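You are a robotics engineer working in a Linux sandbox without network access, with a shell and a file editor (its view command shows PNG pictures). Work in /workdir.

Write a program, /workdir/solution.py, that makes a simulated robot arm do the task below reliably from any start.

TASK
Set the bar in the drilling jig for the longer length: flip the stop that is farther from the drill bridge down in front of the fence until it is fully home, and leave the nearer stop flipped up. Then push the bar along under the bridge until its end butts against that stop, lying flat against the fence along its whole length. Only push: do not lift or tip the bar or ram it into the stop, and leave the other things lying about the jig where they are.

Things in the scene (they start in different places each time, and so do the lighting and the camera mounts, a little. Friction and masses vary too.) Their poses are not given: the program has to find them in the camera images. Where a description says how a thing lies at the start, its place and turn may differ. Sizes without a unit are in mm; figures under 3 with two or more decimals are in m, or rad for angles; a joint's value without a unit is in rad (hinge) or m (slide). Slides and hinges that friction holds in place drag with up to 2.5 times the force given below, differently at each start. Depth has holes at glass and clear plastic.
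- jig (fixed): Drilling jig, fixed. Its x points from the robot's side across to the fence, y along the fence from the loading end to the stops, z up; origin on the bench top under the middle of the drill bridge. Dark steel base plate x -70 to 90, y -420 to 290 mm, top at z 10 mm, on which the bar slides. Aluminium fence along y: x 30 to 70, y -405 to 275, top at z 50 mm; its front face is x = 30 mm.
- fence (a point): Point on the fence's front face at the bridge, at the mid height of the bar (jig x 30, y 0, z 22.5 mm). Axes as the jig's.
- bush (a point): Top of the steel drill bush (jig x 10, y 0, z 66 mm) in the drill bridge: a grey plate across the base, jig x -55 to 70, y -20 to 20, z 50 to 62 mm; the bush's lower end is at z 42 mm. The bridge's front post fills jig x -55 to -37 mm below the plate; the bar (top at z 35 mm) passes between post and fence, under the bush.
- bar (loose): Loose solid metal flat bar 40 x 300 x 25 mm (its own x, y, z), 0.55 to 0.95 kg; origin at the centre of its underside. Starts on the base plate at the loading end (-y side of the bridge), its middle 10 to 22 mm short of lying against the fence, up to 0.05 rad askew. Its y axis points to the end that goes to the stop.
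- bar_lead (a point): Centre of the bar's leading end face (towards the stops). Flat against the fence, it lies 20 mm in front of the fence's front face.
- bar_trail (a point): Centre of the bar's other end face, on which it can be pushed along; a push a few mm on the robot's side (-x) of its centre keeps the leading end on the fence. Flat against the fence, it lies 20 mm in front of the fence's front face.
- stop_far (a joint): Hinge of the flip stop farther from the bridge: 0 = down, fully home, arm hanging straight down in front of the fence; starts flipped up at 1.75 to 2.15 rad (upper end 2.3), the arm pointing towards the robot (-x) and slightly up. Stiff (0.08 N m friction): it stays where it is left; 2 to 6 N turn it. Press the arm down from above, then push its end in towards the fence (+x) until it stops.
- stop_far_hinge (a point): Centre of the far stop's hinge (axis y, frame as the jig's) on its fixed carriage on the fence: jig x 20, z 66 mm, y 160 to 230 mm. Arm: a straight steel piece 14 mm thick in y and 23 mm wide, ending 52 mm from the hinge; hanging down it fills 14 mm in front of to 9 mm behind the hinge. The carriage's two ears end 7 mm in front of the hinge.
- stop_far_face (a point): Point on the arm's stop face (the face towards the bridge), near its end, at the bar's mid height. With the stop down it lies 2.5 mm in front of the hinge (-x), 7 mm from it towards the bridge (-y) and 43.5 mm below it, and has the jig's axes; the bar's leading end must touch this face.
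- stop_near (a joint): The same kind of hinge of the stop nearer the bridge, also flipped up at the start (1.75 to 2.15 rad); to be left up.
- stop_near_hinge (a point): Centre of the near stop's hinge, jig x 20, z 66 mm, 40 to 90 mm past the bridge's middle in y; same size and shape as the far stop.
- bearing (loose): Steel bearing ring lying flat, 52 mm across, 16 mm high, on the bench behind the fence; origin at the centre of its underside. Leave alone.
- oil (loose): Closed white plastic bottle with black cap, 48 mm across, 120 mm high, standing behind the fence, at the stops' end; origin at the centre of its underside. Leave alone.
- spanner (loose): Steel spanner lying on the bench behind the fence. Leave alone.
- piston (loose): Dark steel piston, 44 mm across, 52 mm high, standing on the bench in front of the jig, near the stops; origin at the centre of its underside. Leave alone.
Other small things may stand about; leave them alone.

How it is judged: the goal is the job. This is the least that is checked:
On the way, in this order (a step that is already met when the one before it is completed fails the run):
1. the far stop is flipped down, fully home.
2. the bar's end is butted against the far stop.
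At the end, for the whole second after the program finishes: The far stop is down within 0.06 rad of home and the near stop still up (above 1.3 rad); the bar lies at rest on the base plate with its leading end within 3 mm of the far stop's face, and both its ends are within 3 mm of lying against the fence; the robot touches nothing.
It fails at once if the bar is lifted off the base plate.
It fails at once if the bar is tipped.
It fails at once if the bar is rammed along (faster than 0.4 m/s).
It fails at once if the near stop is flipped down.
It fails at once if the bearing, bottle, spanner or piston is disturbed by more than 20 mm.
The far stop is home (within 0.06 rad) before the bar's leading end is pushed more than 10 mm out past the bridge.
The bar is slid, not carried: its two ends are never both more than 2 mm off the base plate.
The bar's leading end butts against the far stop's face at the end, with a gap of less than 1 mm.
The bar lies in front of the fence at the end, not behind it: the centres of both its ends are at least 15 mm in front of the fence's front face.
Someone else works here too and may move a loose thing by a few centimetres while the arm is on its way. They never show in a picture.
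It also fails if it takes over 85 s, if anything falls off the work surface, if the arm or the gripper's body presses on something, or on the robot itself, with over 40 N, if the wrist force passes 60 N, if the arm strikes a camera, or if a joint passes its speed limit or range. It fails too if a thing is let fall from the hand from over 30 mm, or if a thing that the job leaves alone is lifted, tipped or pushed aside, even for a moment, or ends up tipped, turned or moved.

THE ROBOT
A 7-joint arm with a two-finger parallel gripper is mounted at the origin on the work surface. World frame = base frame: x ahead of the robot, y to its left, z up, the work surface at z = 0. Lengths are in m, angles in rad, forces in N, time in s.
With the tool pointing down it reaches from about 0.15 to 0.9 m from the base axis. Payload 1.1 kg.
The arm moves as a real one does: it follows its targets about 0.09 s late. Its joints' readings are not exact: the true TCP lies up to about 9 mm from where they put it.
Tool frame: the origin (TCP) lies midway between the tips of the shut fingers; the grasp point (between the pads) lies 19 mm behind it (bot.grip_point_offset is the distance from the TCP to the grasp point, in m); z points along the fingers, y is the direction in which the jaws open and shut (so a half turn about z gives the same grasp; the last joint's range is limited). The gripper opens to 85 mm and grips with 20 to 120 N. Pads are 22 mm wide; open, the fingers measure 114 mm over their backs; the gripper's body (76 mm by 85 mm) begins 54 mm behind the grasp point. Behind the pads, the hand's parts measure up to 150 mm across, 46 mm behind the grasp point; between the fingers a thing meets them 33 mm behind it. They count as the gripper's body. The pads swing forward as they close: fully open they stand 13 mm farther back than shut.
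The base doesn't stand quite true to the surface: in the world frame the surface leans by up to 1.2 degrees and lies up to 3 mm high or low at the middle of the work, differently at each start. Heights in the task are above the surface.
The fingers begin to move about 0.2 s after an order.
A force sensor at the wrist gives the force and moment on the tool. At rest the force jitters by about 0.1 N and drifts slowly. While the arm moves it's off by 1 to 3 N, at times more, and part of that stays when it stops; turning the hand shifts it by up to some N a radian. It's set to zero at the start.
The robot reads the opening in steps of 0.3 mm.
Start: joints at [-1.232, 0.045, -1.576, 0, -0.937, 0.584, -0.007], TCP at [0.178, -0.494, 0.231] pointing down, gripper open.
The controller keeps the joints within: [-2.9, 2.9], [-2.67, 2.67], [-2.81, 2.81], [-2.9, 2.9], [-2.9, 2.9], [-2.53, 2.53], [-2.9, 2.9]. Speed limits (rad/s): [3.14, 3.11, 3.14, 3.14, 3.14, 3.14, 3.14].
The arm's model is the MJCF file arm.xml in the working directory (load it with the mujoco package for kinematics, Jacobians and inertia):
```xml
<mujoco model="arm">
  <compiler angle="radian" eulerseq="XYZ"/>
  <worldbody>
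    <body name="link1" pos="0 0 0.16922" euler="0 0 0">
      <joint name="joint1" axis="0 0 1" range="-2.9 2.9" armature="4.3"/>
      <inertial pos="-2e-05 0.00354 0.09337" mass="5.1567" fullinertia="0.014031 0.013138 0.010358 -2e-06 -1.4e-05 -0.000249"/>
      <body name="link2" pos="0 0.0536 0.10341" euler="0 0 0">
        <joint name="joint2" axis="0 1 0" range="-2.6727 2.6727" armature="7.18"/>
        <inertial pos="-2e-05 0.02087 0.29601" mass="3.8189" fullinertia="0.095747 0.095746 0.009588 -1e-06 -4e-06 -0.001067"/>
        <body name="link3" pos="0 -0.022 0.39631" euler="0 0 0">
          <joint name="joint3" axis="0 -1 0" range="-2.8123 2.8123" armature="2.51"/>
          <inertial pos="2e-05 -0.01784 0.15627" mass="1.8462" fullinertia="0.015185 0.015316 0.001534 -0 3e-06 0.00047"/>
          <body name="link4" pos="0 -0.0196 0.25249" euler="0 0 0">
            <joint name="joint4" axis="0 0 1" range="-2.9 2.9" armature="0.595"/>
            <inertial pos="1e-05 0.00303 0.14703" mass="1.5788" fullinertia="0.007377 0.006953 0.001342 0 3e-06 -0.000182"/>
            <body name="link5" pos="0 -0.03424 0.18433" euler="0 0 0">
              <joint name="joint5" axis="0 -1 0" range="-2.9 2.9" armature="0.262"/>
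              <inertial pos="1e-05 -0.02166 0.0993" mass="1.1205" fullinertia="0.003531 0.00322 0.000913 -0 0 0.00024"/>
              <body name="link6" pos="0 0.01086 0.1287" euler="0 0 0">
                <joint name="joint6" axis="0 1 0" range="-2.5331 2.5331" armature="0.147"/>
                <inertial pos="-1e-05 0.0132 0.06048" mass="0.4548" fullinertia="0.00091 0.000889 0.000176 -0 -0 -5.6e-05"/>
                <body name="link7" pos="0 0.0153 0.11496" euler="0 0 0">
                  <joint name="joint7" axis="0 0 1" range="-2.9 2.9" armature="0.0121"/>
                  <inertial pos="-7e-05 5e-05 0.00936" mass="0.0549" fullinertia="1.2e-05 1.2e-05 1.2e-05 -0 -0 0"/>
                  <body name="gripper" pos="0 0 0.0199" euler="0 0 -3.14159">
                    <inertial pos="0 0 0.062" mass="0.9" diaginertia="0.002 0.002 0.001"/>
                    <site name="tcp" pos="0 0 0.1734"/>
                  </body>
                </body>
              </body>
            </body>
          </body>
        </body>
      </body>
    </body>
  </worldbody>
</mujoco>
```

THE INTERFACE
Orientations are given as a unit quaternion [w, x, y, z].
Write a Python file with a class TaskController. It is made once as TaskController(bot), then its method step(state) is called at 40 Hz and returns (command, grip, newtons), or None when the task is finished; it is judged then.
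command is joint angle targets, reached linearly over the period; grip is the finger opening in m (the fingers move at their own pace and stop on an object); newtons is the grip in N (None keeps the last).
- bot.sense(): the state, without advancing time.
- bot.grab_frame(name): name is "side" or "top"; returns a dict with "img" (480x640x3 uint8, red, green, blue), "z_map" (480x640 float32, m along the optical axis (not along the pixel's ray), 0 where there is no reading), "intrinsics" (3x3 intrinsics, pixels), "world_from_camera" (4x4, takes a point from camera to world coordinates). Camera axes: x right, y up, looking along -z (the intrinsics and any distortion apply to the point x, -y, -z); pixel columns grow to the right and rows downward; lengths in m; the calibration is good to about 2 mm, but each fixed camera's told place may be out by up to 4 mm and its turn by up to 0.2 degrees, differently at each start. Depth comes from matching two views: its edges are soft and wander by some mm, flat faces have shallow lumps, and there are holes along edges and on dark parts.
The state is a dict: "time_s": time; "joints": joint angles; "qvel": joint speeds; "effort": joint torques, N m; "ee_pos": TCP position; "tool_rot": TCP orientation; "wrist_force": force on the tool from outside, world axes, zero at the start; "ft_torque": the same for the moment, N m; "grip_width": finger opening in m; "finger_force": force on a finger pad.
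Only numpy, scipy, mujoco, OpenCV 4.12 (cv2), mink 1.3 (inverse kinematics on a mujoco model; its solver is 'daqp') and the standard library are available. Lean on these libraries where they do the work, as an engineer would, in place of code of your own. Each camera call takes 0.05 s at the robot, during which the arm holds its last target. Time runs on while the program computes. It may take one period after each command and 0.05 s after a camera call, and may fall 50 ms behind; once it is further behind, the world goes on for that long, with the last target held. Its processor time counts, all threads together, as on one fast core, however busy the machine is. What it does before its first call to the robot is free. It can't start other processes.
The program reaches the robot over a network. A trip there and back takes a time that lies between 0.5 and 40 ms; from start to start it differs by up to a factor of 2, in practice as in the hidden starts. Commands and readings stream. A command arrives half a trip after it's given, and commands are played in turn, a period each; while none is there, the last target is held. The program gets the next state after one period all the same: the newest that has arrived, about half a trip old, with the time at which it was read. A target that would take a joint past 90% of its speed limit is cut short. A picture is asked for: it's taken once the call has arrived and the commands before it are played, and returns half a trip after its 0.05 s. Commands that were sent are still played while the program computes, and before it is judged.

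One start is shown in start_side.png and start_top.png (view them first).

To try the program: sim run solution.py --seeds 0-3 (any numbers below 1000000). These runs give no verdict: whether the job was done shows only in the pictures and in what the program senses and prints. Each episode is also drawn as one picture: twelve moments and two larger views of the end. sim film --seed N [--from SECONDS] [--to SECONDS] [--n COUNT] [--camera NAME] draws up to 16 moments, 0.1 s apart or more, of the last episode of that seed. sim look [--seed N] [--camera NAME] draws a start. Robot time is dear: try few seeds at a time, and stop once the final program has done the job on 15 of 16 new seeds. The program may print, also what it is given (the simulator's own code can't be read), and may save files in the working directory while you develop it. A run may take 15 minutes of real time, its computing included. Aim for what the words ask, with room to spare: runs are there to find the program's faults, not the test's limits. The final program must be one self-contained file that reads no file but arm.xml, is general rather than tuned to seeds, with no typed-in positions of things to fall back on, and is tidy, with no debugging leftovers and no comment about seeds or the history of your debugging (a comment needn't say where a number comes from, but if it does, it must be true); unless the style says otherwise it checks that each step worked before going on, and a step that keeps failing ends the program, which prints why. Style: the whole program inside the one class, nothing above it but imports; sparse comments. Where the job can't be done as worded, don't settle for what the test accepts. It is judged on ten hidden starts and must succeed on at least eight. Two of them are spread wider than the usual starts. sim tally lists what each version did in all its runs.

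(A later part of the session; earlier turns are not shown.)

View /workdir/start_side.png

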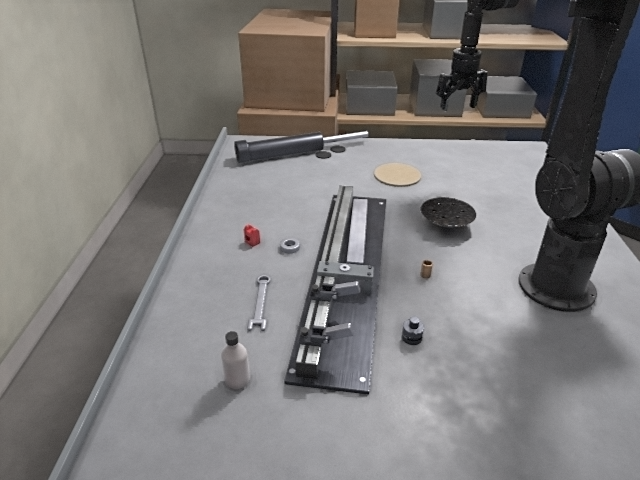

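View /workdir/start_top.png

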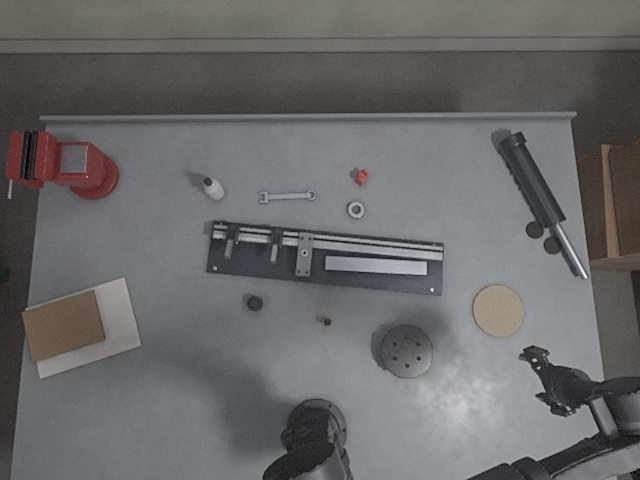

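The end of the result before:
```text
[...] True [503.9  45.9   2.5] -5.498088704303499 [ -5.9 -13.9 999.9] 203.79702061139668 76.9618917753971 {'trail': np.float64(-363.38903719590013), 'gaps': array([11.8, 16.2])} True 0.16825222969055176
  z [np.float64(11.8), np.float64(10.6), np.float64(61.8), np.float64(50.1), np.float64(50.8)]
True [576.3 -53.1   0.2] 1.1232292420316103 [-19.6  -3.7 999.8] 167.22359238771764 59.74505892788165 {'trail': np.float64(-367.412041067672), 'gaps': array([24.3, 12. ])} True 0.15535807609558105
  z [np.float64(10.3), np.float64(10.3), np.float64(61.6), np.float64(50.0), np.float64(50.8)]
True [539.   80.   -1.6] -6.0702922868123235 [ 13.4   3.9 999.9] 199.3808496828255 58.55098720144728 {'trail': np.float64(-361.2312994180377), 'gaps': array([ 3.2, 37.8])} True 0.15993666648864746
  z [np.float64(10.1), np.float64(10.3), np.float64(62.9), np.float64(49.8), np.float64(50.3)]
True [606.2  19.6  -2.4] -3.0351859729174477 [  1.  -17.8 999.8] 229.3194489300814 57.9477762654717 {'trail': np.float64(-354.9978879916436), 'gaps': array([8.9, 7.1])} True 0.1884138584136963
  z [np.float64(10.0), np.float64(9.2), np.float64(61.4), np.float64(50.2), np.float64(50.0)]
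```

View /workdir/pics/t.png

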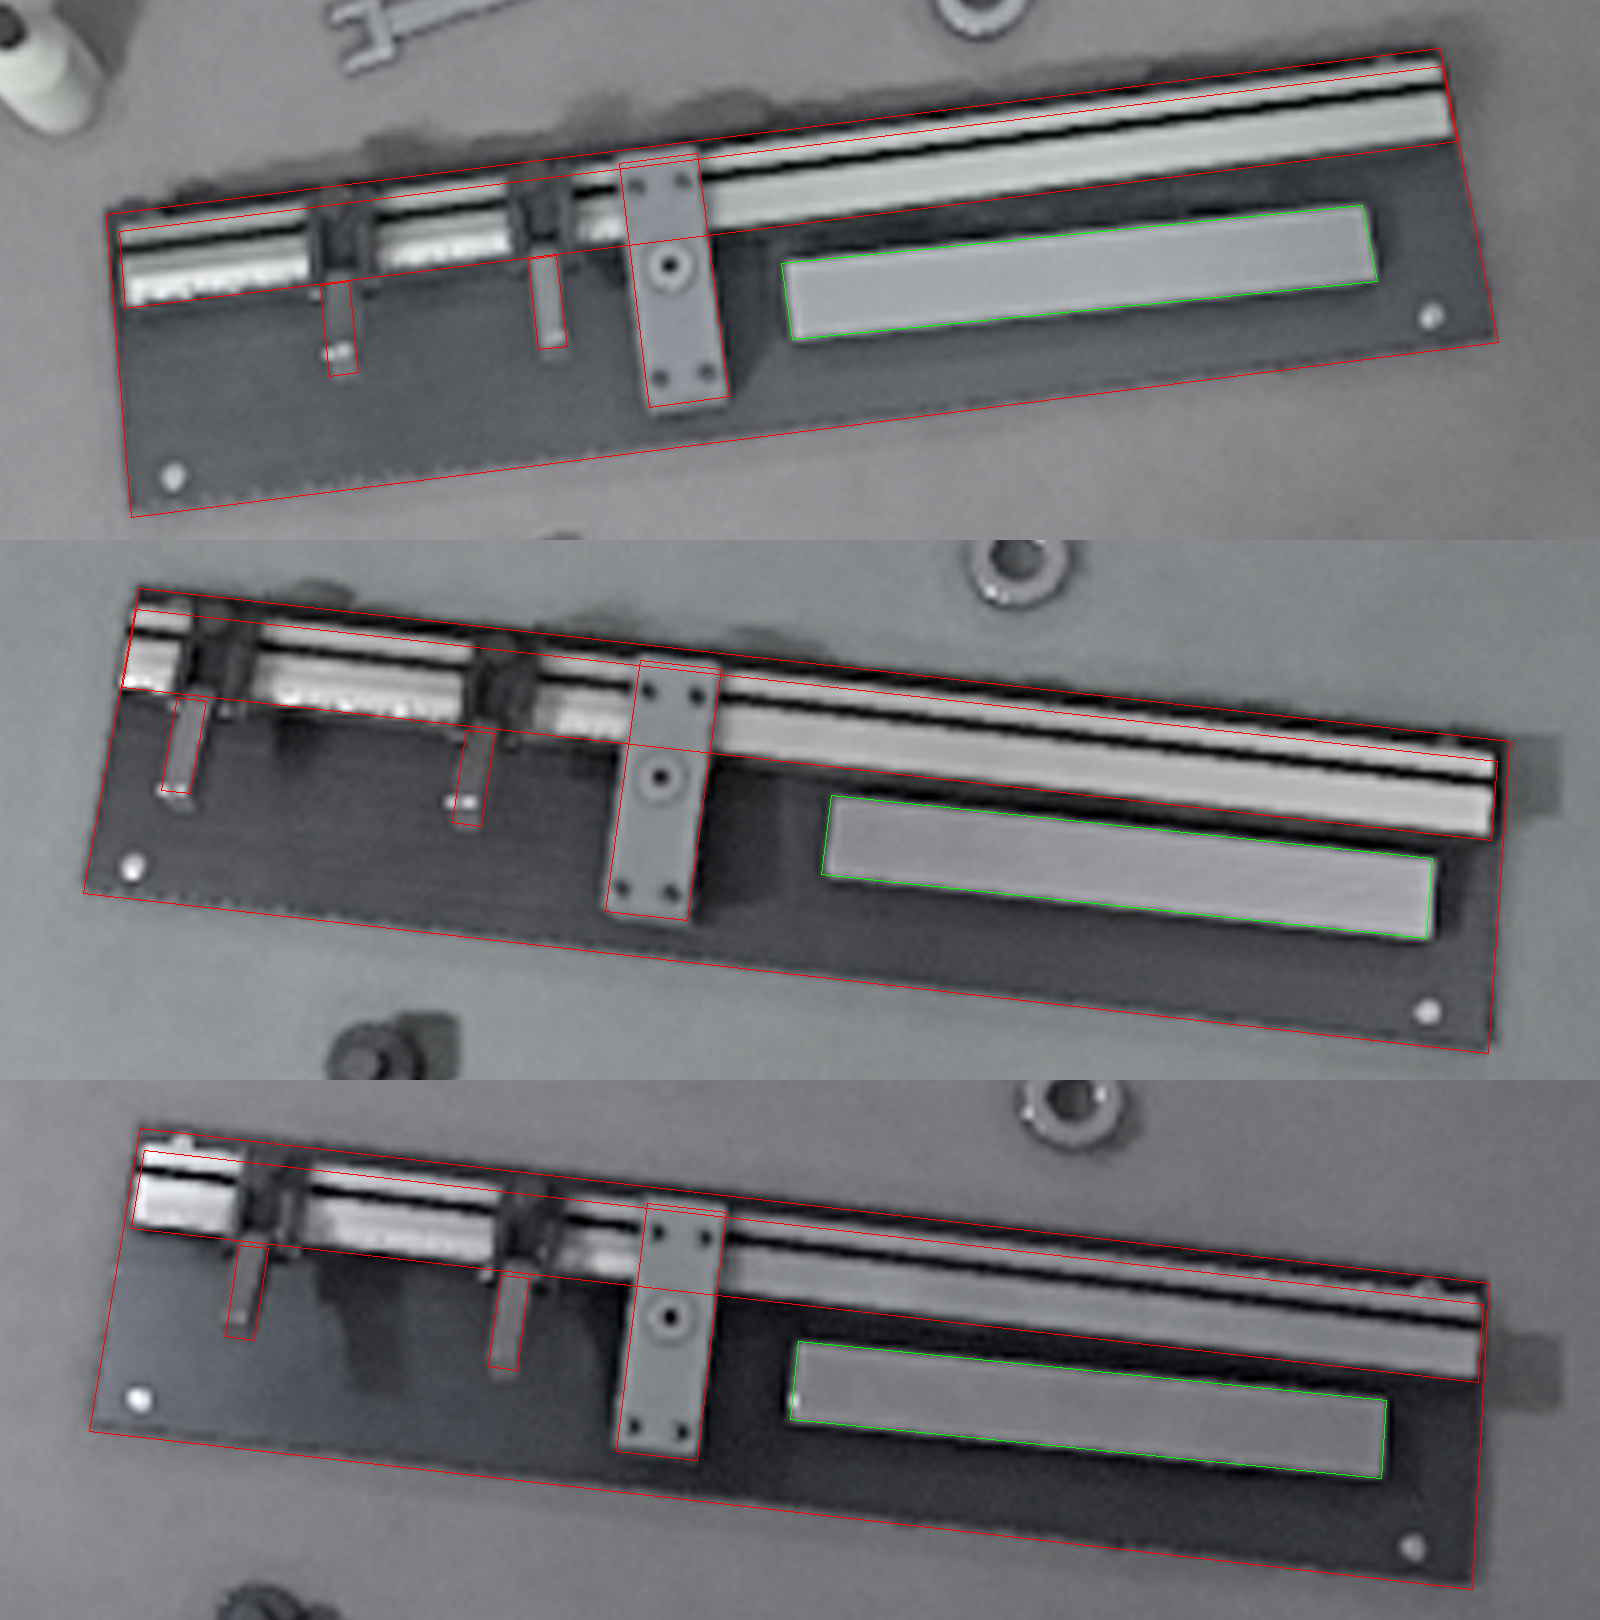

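```bash
cd /workdir; sed -i 's/rows\[:3\]/rows[3:]/' off.py; cat >> off.py <<'E'
fr,_=pickle.load(open(f'data/c4.pkl','rb'))
c=T(B(fr));cl=c.scan(4);ok=c.find_jig(cl);P=c.to_jig(cl)
for b in c.blobs(c.inside(P,(-90,20),(-470,190),(27,42))): print(len(b),b.min(0),b.max(0))
E
python off.py | tail -5
```

View /workdir/pics/t.png

```text
  z [np.float64(10.1), np.float64(10.3), np.float64(62.9), np.float64(49.8), np.float64(50.3)]
True [606.2  19.6  -2.4] -3.0351859729174477 [  1.  -17.8 999.8] 229.3194489300814 57.9477762654717 {'trail': np.float64(-354.9978879916436), 'gaps': array([8.9, 7.1])} True 0.15374422073364258
  z [np.float64(10.0), np.float64(9.2), np.float64(61.4), np.float64(50.2), np.float64(50.0)]
1197 [ -45.9 -362.8   27. ] [ 19.4 -64.2  39. ]
17 [-56.1 -17.5  27.4] [-40.4  23.3  41.8]
```

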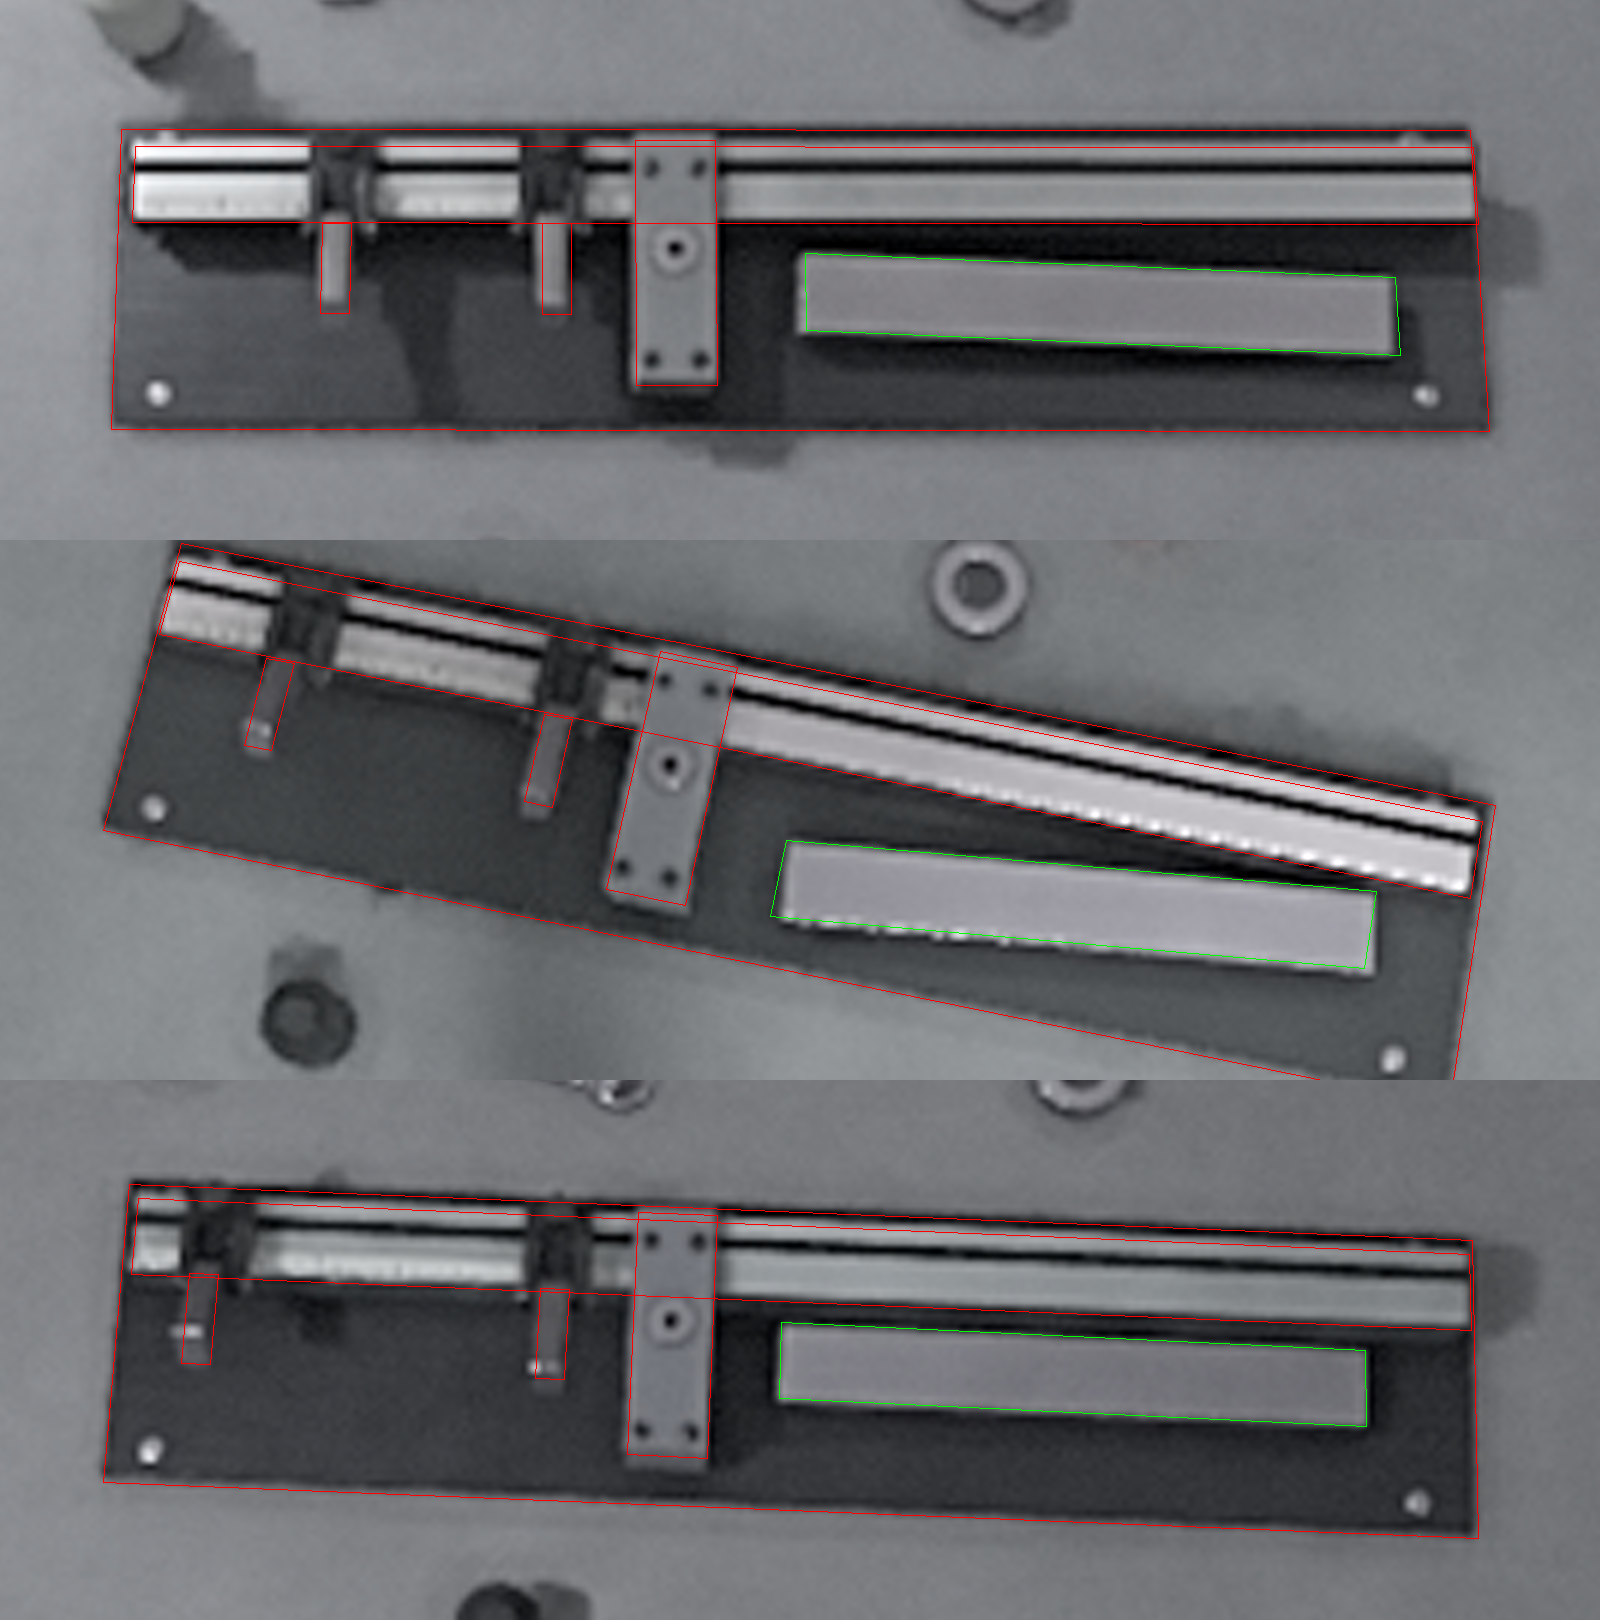

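```bash
cd /workdir; mkdir -p logs; cat > tail.txt <<'E'

import pickle, os, time
_Base = TaskController
class _Bot:
    def __init__(s, b): s.b=b; s.frames=[]
    def grab_frame(s, n):
        f=s.b.grab_frame(n); s.frames.append(f); return f
class TaskController(_Base):
    def __init__(s, bot):
        np.set_printoptions(precision=1, suppress=True)
        super().__init__(_Bot(bot)); s.log=[]
    def step(s, st):
        r=super().step(st)
        s.log.append(np.r_[st['time_s'], s.position(), s.target(), s.force(1), st['joints'], st['grip_width']])
        if r is None:
            fr=s.bot.frames
            side=[s.bot.b.grab_frame('side') for _ in range(3)]
            name='logs/%d_%d.pkl'%(s.origin[0],s.origin[1]); print(name)
            pickle.dump(dict(log=np.array(s.log),fr=fr,side=side,axes=s.axes,origin=s.origin,far=s.far_y,near=s.near_y),open(name,'wb'))
        return r
E
cat solution.py tail.txt > dev.py; sim run dev.py --seeds 0
```

```text
seed 0: ran (47.79 s, 0.05 s of it while the program computed)
  peaks (forces smoothed over 0.04 s; joint_speed as a share of its limit): {'wrist_N': 24.6, 'joint_speed': 0.41}
  printed:
    offset [-11.2   1.5  -4.2] 13.5833
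    home [  4.6 224.7  30.9] -0.062177826491071286 21.3833
    home [  4.4 224.9  33.2] -0.062177826491071286 31.9583
    home [  4.4 224.9  33.2] -0.062177826491071286 42.5333
    Gave up: the far stop would not go fully home
    logs/522_115.pkl
seed 0 drawn, picture: /workdir/pics/film_7_0.png
1 run
```

View /workdir/pics/film_7_0.png

```bash
cd /workdir; cat > pl.py <<'E'
import pickle,sys,numpy as np
np.set_printoptions(precision=2,suppress=True,linewidth=170)
L=pickle.load(open(sys.argv[1],'rb'))['log'];a,b,n=float(sys.argv[2]),float(sys.argv[3]),int(sys.argv[4])
for r in L[(L[:,0]>a)&(L[:,0]<b)][::n]: print(' '.join('%7.2f'%v for v in r[:10]))
E
python pl.py logs/522_115.pkl 3 22.5 5; sim film --seed 0 --from 11 --to 22 --n 12
```

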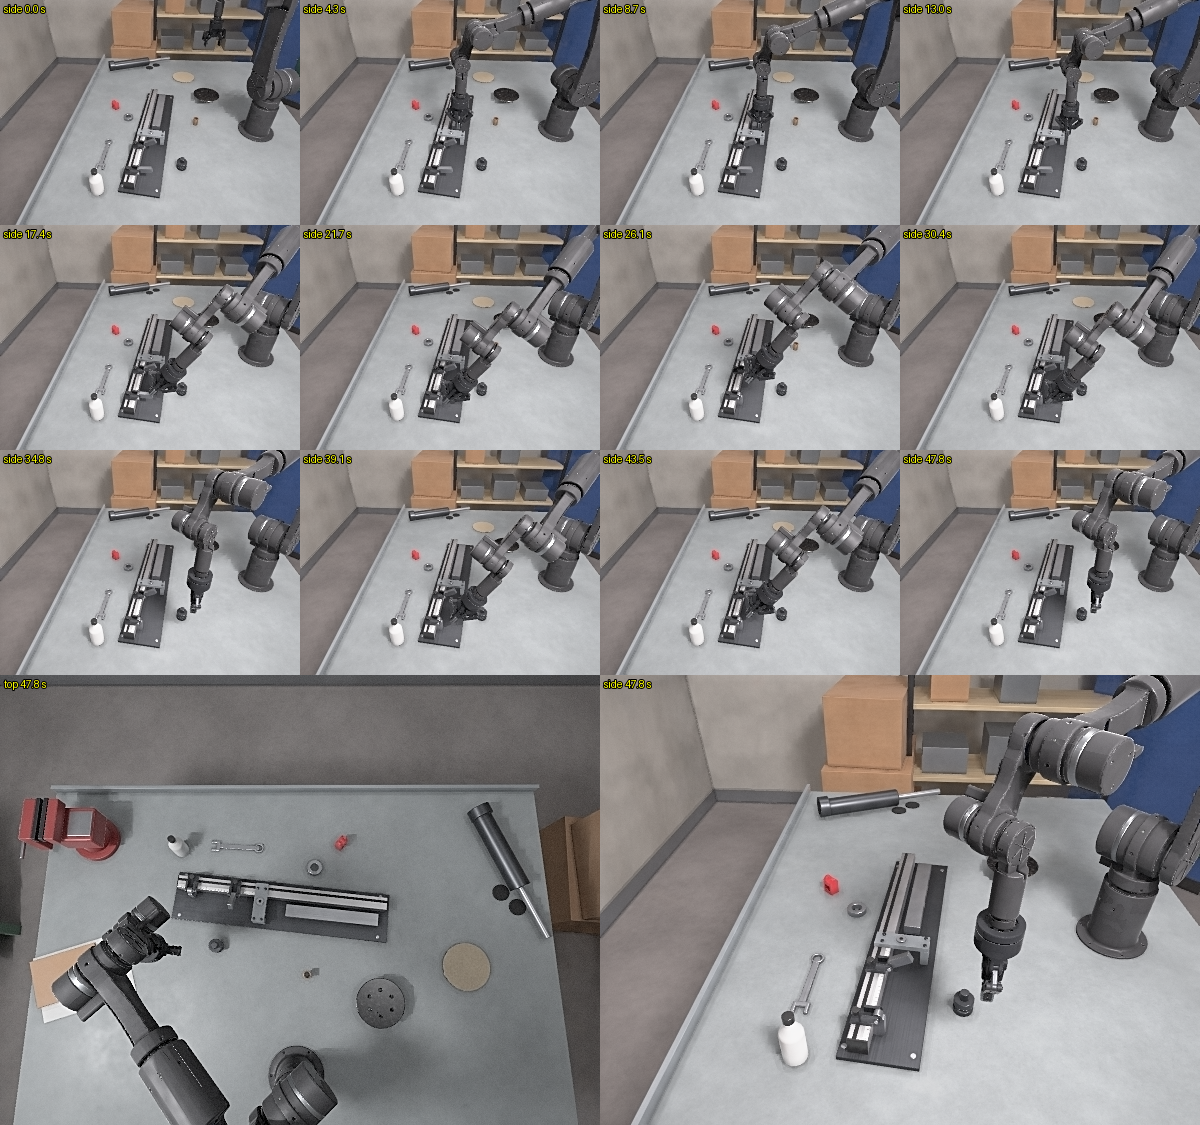

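```text
   3.01  -30.17  -12.57  149.11  -30.00  -12.00  138.08   -1.07   -2.16    0.34
   3.13  -27.40  -11.69  141.75  -30.00  -12.00  123.75   -0.39   -1.36    0.57
   3.26  -28.98  -12.29  125.40  -30.00  -12.00  109.17    0.13   -1.36    0.20
   3.38  -29.96  -12.42  109.39  -30.00  -12.00   94.67   -0.80   -1.84   -0.72
   3.51  -30.07  -12.23   94.79  -30.00  -12.00   83.44    0.09   -1.10   -0.93
   3.63  -30.62  -12.27   83.18  -30.00  -12.00   80.08   -1.18   -1.82   -1.75
   3.76  -30.59  -12.21   79.50  -30.00  -12.00   80.00   -0.50   -1.55   -0.25
   3.88  -30.23  -12.07   79.54  -30.00  -12.00   80.00   -0.49   -1.61   -0.04
   4.01  -30.23  -12.07   79.54  -30.00  -12.00   79.61   -0.44   -1.39   -0.04
   4.13  -30.01  -12.00   79.55  -30.00  -12.00   78.61   -0.36   -2.29    0.04
   4.26  -29.29  -11.78   79.49  -30.00  -12.00   77.61   -0.22   -1.69    0.10
   4.38  -29.50  -11.86   78.45  -30.00  -12.00   76.61   -0.94   -1.41   -0.13
   4.51  -29.78  -11.98   77.01  -30.00  -12.00   75.61   -0.37   -1.57   -0.23
   4.63  -29.90  -12.03   75.77  -30.00  -12.00   74.61   -0.35   -1.35   -0.04
   4.76  -29.95  -12.03   74.67  -30.00  -12.00   73.61   -0.63   -1.71    0.03
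   4.88  -29.99  -11.95   73.64  -30.00  -12.00   72.61   -0.47   -1.70    0.13
   5.01  -30.00  -11.96   72.63  -30.00  -12.00   71.61   -0.32   -1.68   -0.09
   5.13  -30.00  -11.98   71.62  -30.00  -12.00   70.61   -0.94   -1.78   -0.33
   5.26  -29.99  -12.00   70.62  -30.00  -12.00   69.61   -0.45   -1.80    0.15
   5.38  -29.99  -12.01   69.61  -30.00  -12.00   68.61   -0.49   -1.37    0.06
   5.51  -29.98  -12.03   68.62  -30.00  -12.00   67.61   -0.61   -1.78    0.22
   5.63  -29.98  -12.04   67.62  -30.00  -12.00   66.61   -0.83   -1.45    0.04
   5.76  -29.99  -12.02   66.61  -30.00  -12.00   65.61   -0.33   -1.80    0.11
   5.88  -30.02  -11.93   65.61  -30.00  -12.00   64.61   -0.41   -1.73    0.34
   6.01  -30.01  -11.95   64.61  -30.00  -12.00   63.61   -0.51   -1.28    0.22
   6.13  -30.01  -11.97   63.61  -30.00  -12.00   62.61   -0.72   -1.54   -0.02
   6.26  -30.00  -11.98   62.61  -30.00  -12.00   61.61   -0.74   -1.71    0.08
   6.38  -30.01  -11.96   61.61  -30.00  -12.00   60.61   -0.47   -1.53   -0.02
   6.51  -30.04  -11.87   60.61  -30.00  -12.00   59.61   -1.01   -1.76   -0.03
   6.63  -30.03  -11.88   59.61  -30.00  -12.00   58.61   -0.65   -1.43    0.12
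   6.76  -30.03  -11.90   58.61  -30.00  -12.00   57.61   -0.57   -1.53    0.21
   6.88  -30.02  -11.91   62.00  -29.99  -12.00   61.10   -2.19   -1.70    8.73
   7.01  -30.02  -11.91   62.00  -29.99  -12.00   66.64   -2.34   -1.85    9.81
   7.13  -29.96  -11.89   62.39  -29.99  -12.10   68.02   -0.41   -1.19    0.41
   7.26  -31.85  -12.47   63.56  -29.99  -16.00   68.47   -0.73   -1.30   -0.34
   7.38  -31.29  -14.70   65.94  -29.99  -28.06   69.84   -0.84   -0.74    0.01
   7.51  -27.88  -25.59   70.79  -30.00  -41.16   71.34   -0.60   -0.90    0.02
   7.63  -28.21  -39.93   72.69  -30.00  -46.69   71.97   -0.86   -2.06   -0.23
   7.76  -29.17  -46.79   72.75  -30.00  -47.00   71.64   -0.68   -1.62    0.19
   7.88  -29.77  -47.34   72.28  -30.00  -47.00   63.00   -0.21   -1.31    0.58
   8.01  -29.98  -47.50   66.50  -30.00  -47.00   54.37   -0.68   -2.11    0.28
   8.13  -31.24  -48.00   55.62  -30.00  -47.00   54.00   -0.93   -1.89   -0.87
   8.26  -31.10  -48.00   53.67  -30.00  -47.00   54.00   -0.14   -1.67    0.15
   8.38  -30.78  -47.81   53.69  -30.00  -46.60   54.01   -0.71   -1.57    0.28
   8.51  -30.78  -47.16   53.70  -30.00  -45.60   54.01   -0.68   -1.16    0.03
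   8.63  -31.08  -46.03   53.44  -30.00  -44.60   54.01   -0.34   -2.03   -0.38
   8.76  -31.47  -45.01   52.99  -30.00  -43.60   54.01   -0.07   -1.26    0.08
   8.88  -31.45  -43.98   52.91  -30.00  -42.60   54.01   -0.65   -1.58   -0.22
   9.01  -30.57  -42.75   53.46  -30.00  -41.60   54.01   -0.44   -1.59    0.36
   9.13  -30.08  -41.62   53.78  -30.00  -40.60   54.01   -0.48   -1.73    0.18
   9.26  -29.88  -40.57   53.89  -30.00  -39.60   54.01   -0.58   -1.68    0.10
   9.38  -29.74  -39.54   53.95  -30.00  -38.60   54.01   -0.41   -1.52    0.12
   9.51  -29.65  -38.51   53.98  -30.00  -37.60   54.01   -0.62   -1.51   -0.13
   9.63  -29.57  -37.49   53.99  -30.00  -36.60   54.01   -0.13   -1.68    0.04
   9.76  -29.53  -36.48   54.00  -30.00  -35.60   54.01   -0.32   -1.76    0.07
   9.88  -29.78  -35.54   54.00  -30.00  -34.60   54.01   -0.55   -1.84   -0.09
  10.01  -29.87  -34.57   54.00  -30.00  -33.60   54.01   -0.74   -1.53   -0.17
  10.13  -29.92  -33.58   54.00  -30.00  -32.60   54.01   -0.30   -1.51   -0.33
  10.26  -29.96  -32.59   54.01  -30.00  -31.60   54.01   -0.90   -1.51   -0.22
  10.38  -29.97  -31.59   54.01  -30.00  -30.60   54.01   -0.60   -1.65    0.00
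  10.51  -29.99  -30.59   54.01  -30.00  -29.60   54.01   -0.41   -1.67    0.15
  10.63  -29.99  -29.59   54.01  -30.00  -28.60   54.01   -0.19   -1.90    0.18
  10.76  -30.03  -31.00   54.00  -29.99  -32.63   54.01    0.46   -8.97    1.19
  10.88  -29.79  -31.70   54.02  -29.99  -36.91   54.01   -0.62   -1.64    0.46
  11.01  -28.75  -35.14   54.06  -31.19  -36.96   54.01   -0.37   -1.84   -0.05
  11.13  -30.28  -36.13   53.68  -39.06  -37.31   54.01   -0.42   -1.94   -0.01
  11.26  -37.19  -37.83   53.62  -52.58  -37.89   54.01   -0.29   -2.40    0.34
  11.38  -51.67  -39.02   53.86  -66.45  -38.50   54.01   -0.64   -2.27   -0.17
  11.51  -66.01  -39.21   54.23  -75.90  -38.91   54.00   -0.51   -1.71   -1.25
  11.63  -75.90  -39.09   54.41  -77.98  -39.00   54.00   -1.10   -2.01    0.97
  11.76  -77.99  -38.96   54.39  -77.99  -37.94   54.01   -0.40   -1.54   -0.07
  11.88  -78.30  -37.95   54.38  -77.99  -28.99   54.01   -0.46   -2.51   -0.37
  12.01  -80.15  -30.19   53.74  -77.99  -15.50   54.00   -0.72   -2.69   -0.86
  12.13  -79.25  -16.21   53.78  -78.00   -8.45   54.00   -0.16   -1.37   -0.57
  12.26  -78.57   -8.03   53.82  -78.00   -8.00   54.00   -0.58   -0.31    0.07
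  12.38  -78.60   -7.43   53.76  -78.00   -8.00   54.00   -0.70   -1.25    0.04
  12.51  -78.59   -7.43   53.77  -77.79   -8.00   54.01   -0.62   -1.30    0.01
  12.63  -78.32   -7.32   53.95  -76.79   -8.00   54.01   -0.94   -1.34    0.36
  12.76  -77.06   -7.22   54.13  -75.79   -8.00   54.01   -0.70   -1.52    0.23
  12.88  -75.94   -7.53   54.05  -74.79   -8.00   54.01   -0.68   -1.42    0.17
  13.01  -74.89   -7.77   54.00  -73.79   -8.00   54.01   -0.26   -1.91    0.12
  13.13  -73.85   -7.88   54.00  -72.79   -8.00   54.01   -0.56   -1.52    0.34
  13.26  -73.30   -7.99   53.93  -71.79   -8.00   54.01   -2.69    0.19    1.31
  13.38  -61.97   -7.99   53.88  -60.48   -8.00   54.01   -5.92    0.32    3.70
  13.51  -61.94   -7.97   53.86  -66.49   -8.00   54.01   -6.99    0.11    5.21
  13.63  -63.11   -8.15   54.09  -66.98   -8.00   54.67   -0.85   -1.43   -0.19
  13.76  -64.74   -8.19   54.80  -66.98   -8.00   66.87   -0.46   -1.63   -0.40
  13.88  -69.18   -9.29   63.42  -66.98   -8.00   98.35   -2.08   -3.01   -2.29
  14.01  -69.32   -8.71   94.42  -66.98   -8.00  132.10   -1.23   -2.07    1.32
  14.13  -66.74   -7.13  130.41  -66.98   -8.00  148.42   -0.91   -1.23    1.09
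  14.26  -65.69   -6.43  149.16  -66.98   -7.99  150.00   -0.25   -1.75    0.64
  14.38  -66.89   -7.22  150.54  -66.46   -6.32  150.00   -0.54   -1.84   -0.12
  14.51  -67.12   -6.81  150.53  -63.14    4.42  150.00   -0.25   -1.82    0.62
  14.63  -63.22    3.30  150.95  -54.92   31.05  150.00   -0.13   -3.04   -0.29
  14.76  -54.32   29.20  151.07  -42.40   71.60  150.00   -1.03   -2.39    0.72
  14.88  -41.63   69.35  153.40  -28.16  117.71  150.00   -1.55   -4.13   -1.60
  15.01  -28.63  115.01  153.00  -14.29  162.60  150.00   -1.29   -3.21   -0.84
  15.13  -16.95  158.46  150.39   -3.23  198.42  150.00   -3.46   -0.58   -0.61
  15.26   -6.01  195.25  149.90    2.93  218.36  150.00   -0.74   -0.81   -1.02
  15.38    0.70  217.74  149.52    4.78  224.37  150.00    0.07   -1.25    0.05
  15.51    3.04  223.96  149.46    4.93  224.81  149.99   -0.56   -1.47   -0.40
  15.63    4.17  225.34  150.48    4.93  224.81  147.84   -0.10   -1.66   -0.15
  15.76    5.47  227.46  151.09    4.93  224.81  138.71    0.40   -1.20    0.54
  15.88    5.61  226.21  142.44    4.93  224.81  126.34    0.49   -1.34   -0.09
  16.01    4.87  224.86  127.37    4.92  224.81  114.51   -1.09   -1.55    0.72
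  16.13    4.61  224.30  114.35    4.92  224.82  108.28   -0.00   -1.51   -1.05
  16.26    4.46  224.02  107.37    4.93  224.81  107.65   -0.23   -1.73   -0.76
  16.38    4.82  224.69  107.03    3.80  224.82  107.21   -0.73   -1.77    0.01
  16.51    4.57  224.28  106.26   -0.09  224.82  105.46   -0.10   -1.09    0.33
  16.63    0.98  222.76  103.11   -4.40  224.82  102.95   -0.18   -1.56   -0.35
  16.76   -3.95  223.23  101.28   -8.40  224.82   99.98   -0.70   -1.17   -0.02
  16.88   -8.19  224.19   99.34  -12.04  224.82   96.56    0.32   -1.64    0.14
  17.01  -11.96  224.61   96.37  -15.27  224.82   92.77   -0.10   -2.06    0.14
  17.13  -15.23  224.79   92.95  -18.05  224.82   88.63   -0.47   -1.26    0.71
  17.26  -17.64  225.10   90.10  -20.37  224.82   84.21    0.48   -2.15    0.75
  17.38  -19.53  225.50   87.26  -22.15  224.82   79.56    0.51   -2.47    0.62
  17.51  -21.63  225.55   81.82  -23.40  224.82   74.73   -0.23   -1.43    0.26
  17.63  -23.19  225.42   75.83  -24.11  224.82   69.79   -0.21   -0.45    0.44
  17.76  -24.02  225.24   70.28  -24.26  224.82   64.81   -0.76   -1.21    0.69
  17.88  -24.22  225.10   65.03  -23.84  224.82   59.84   -0.03   -0.68    0.96
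  18.01  -24.16  225.04   59.89  -22.86  224.82   54.95   -0.66   -1.41    0.94
  18.13  -23.93  225.45   54.81  -21.35  224.82   50.20   -1.18   -2.29    1.03
  18.26  -22.72  225.53   49.84  -19.32  224.82   45.65   -2.93   -2.13    0.71
  18.38  -20.77  225.42   44.89  -16.78  224.82   41.36   -3.27   -0.59    1.06
  18.51  -18.13  224.98   40.13  -13.77  224.82   37.38   -2.80    0.59    0.55
  18.63  -15.27  223.39   35.49  -10.86  224.82   34.26   -2.47    0.58    0.23
  18.76  -12.39  223.18   32.37   -9.99  224.82   33.42   -3.48   -0.09   -0.40
  18.88  -11.05  223.01   31.68   -9.98  224.82   33.42   -3.67   -1.18   -1.18
  19.01  -10.72  223.20   32.02   -9.98  224.82   33.42   -3.74   -2.78   -1.35
  19.13  -10.41  223.53   32.41   -9.37  224.81   33.42   -3.52   -3.04   -0.83
  19.26   -9.64  223.96   33.07   -8.37  224.81   33.42   -4.66   -2.40   -1.37
  19.38   -8.31  224.44   33.84   -7.37  224.81   33.42   -4.67   -2.23   -1.75
  19.51   -7.19  224.62   33.75   -6.37  224.81   33.42   -4.56   -2.24   -1.69
  19.63   -6.10  224.71   33.64   -5.37  224.81   33.42   -4.87   -1.40   -1.96
  19.76   -5.00  224.77   33.64   -4.37  224.81   33.42   -5.11   -1.62   -2.27
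  19.88   -4.17  224.79   33.51   -3.37  224.81   33.42   -5.37   -1.64   -2.52
  20.01   -3.33  224.80   33.40   -2.37  224.81   33.42   -5.29   -1.37   -2.81
  20.13   -2.42  224.79   33.34   -1.37  224.81   33.42   -5.19   -1.49   -2.80
  20.26   -1.47  224.77   33.29   -0.37  224.81   33.42   -5.33   -1.24   -2.98
  20.38   -0.52  224.75   33.24    0.63  224.81   33.42   -5.46   -1.26   -3.34
  20.51    0.40  224.71   33.15    1.63  224.81   33.42   -5.68   -1.25   -3.82
  20.63    1.23  224.68   32.97    2.63  224.81   33.42   -6.27   -1.09   -4.59
  20.76    1.84  224.67   32.62    3.63  224.81   33.42   -7.60   -0.55   -5.08
  20.88    2.42  224.65   32.25    4.63  224.81   33.42   -8.51   -0.28   -5.61
  21.01    3.03  224.64   31.83    5.63  224.81   33.42   -9.49    0.39   -6.89
  21.13    3.66  224.63   31.43    6.63  224.81   33.42   -9.70    1.05   -8.02
  21.26    4.31  224.62   31.03    7.63  224.81   33.42  -10.42    1.17   -8.53
  21.38    4.59  224.70   30.86    8.42  224.80   33.44  -19.90   -1.24   -1.58
  21.51    4.70  224.76   30.79    6.11  224.80   34.21  -23.89   -3.26    2.07
  21.63    4.46  224.80   30.90   -0.11  224.80   36.28  -15.65   -3.66   -3.66
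  21.76    3.33  227.84   35.60   -3.45  224.80   37.39    0.05   -0.41    0.62
  21.88   -0.05  228.42   38.74   -3.54  224.80   37.89   -0.51   -1.45    0.34
  22.01   -1.90  226.24   38.60   -3.54  224.80   46.79   -0.50   -1.00   -0.42
  22.13   -3.11  222.97   45.05   -3.54  224.80   73.06   -0.09   -1.60   -1.09
  22.26   -5.45  220.91   67.80   -3.54  224.80  107.65   -1.42   -2.03    0.14
  22.38   -4.73  222.88  103.87   -3.54  224.80  136.75   -0.79   -0.29   -0.39
picture: /workdir/pics/part_0_0.png
```

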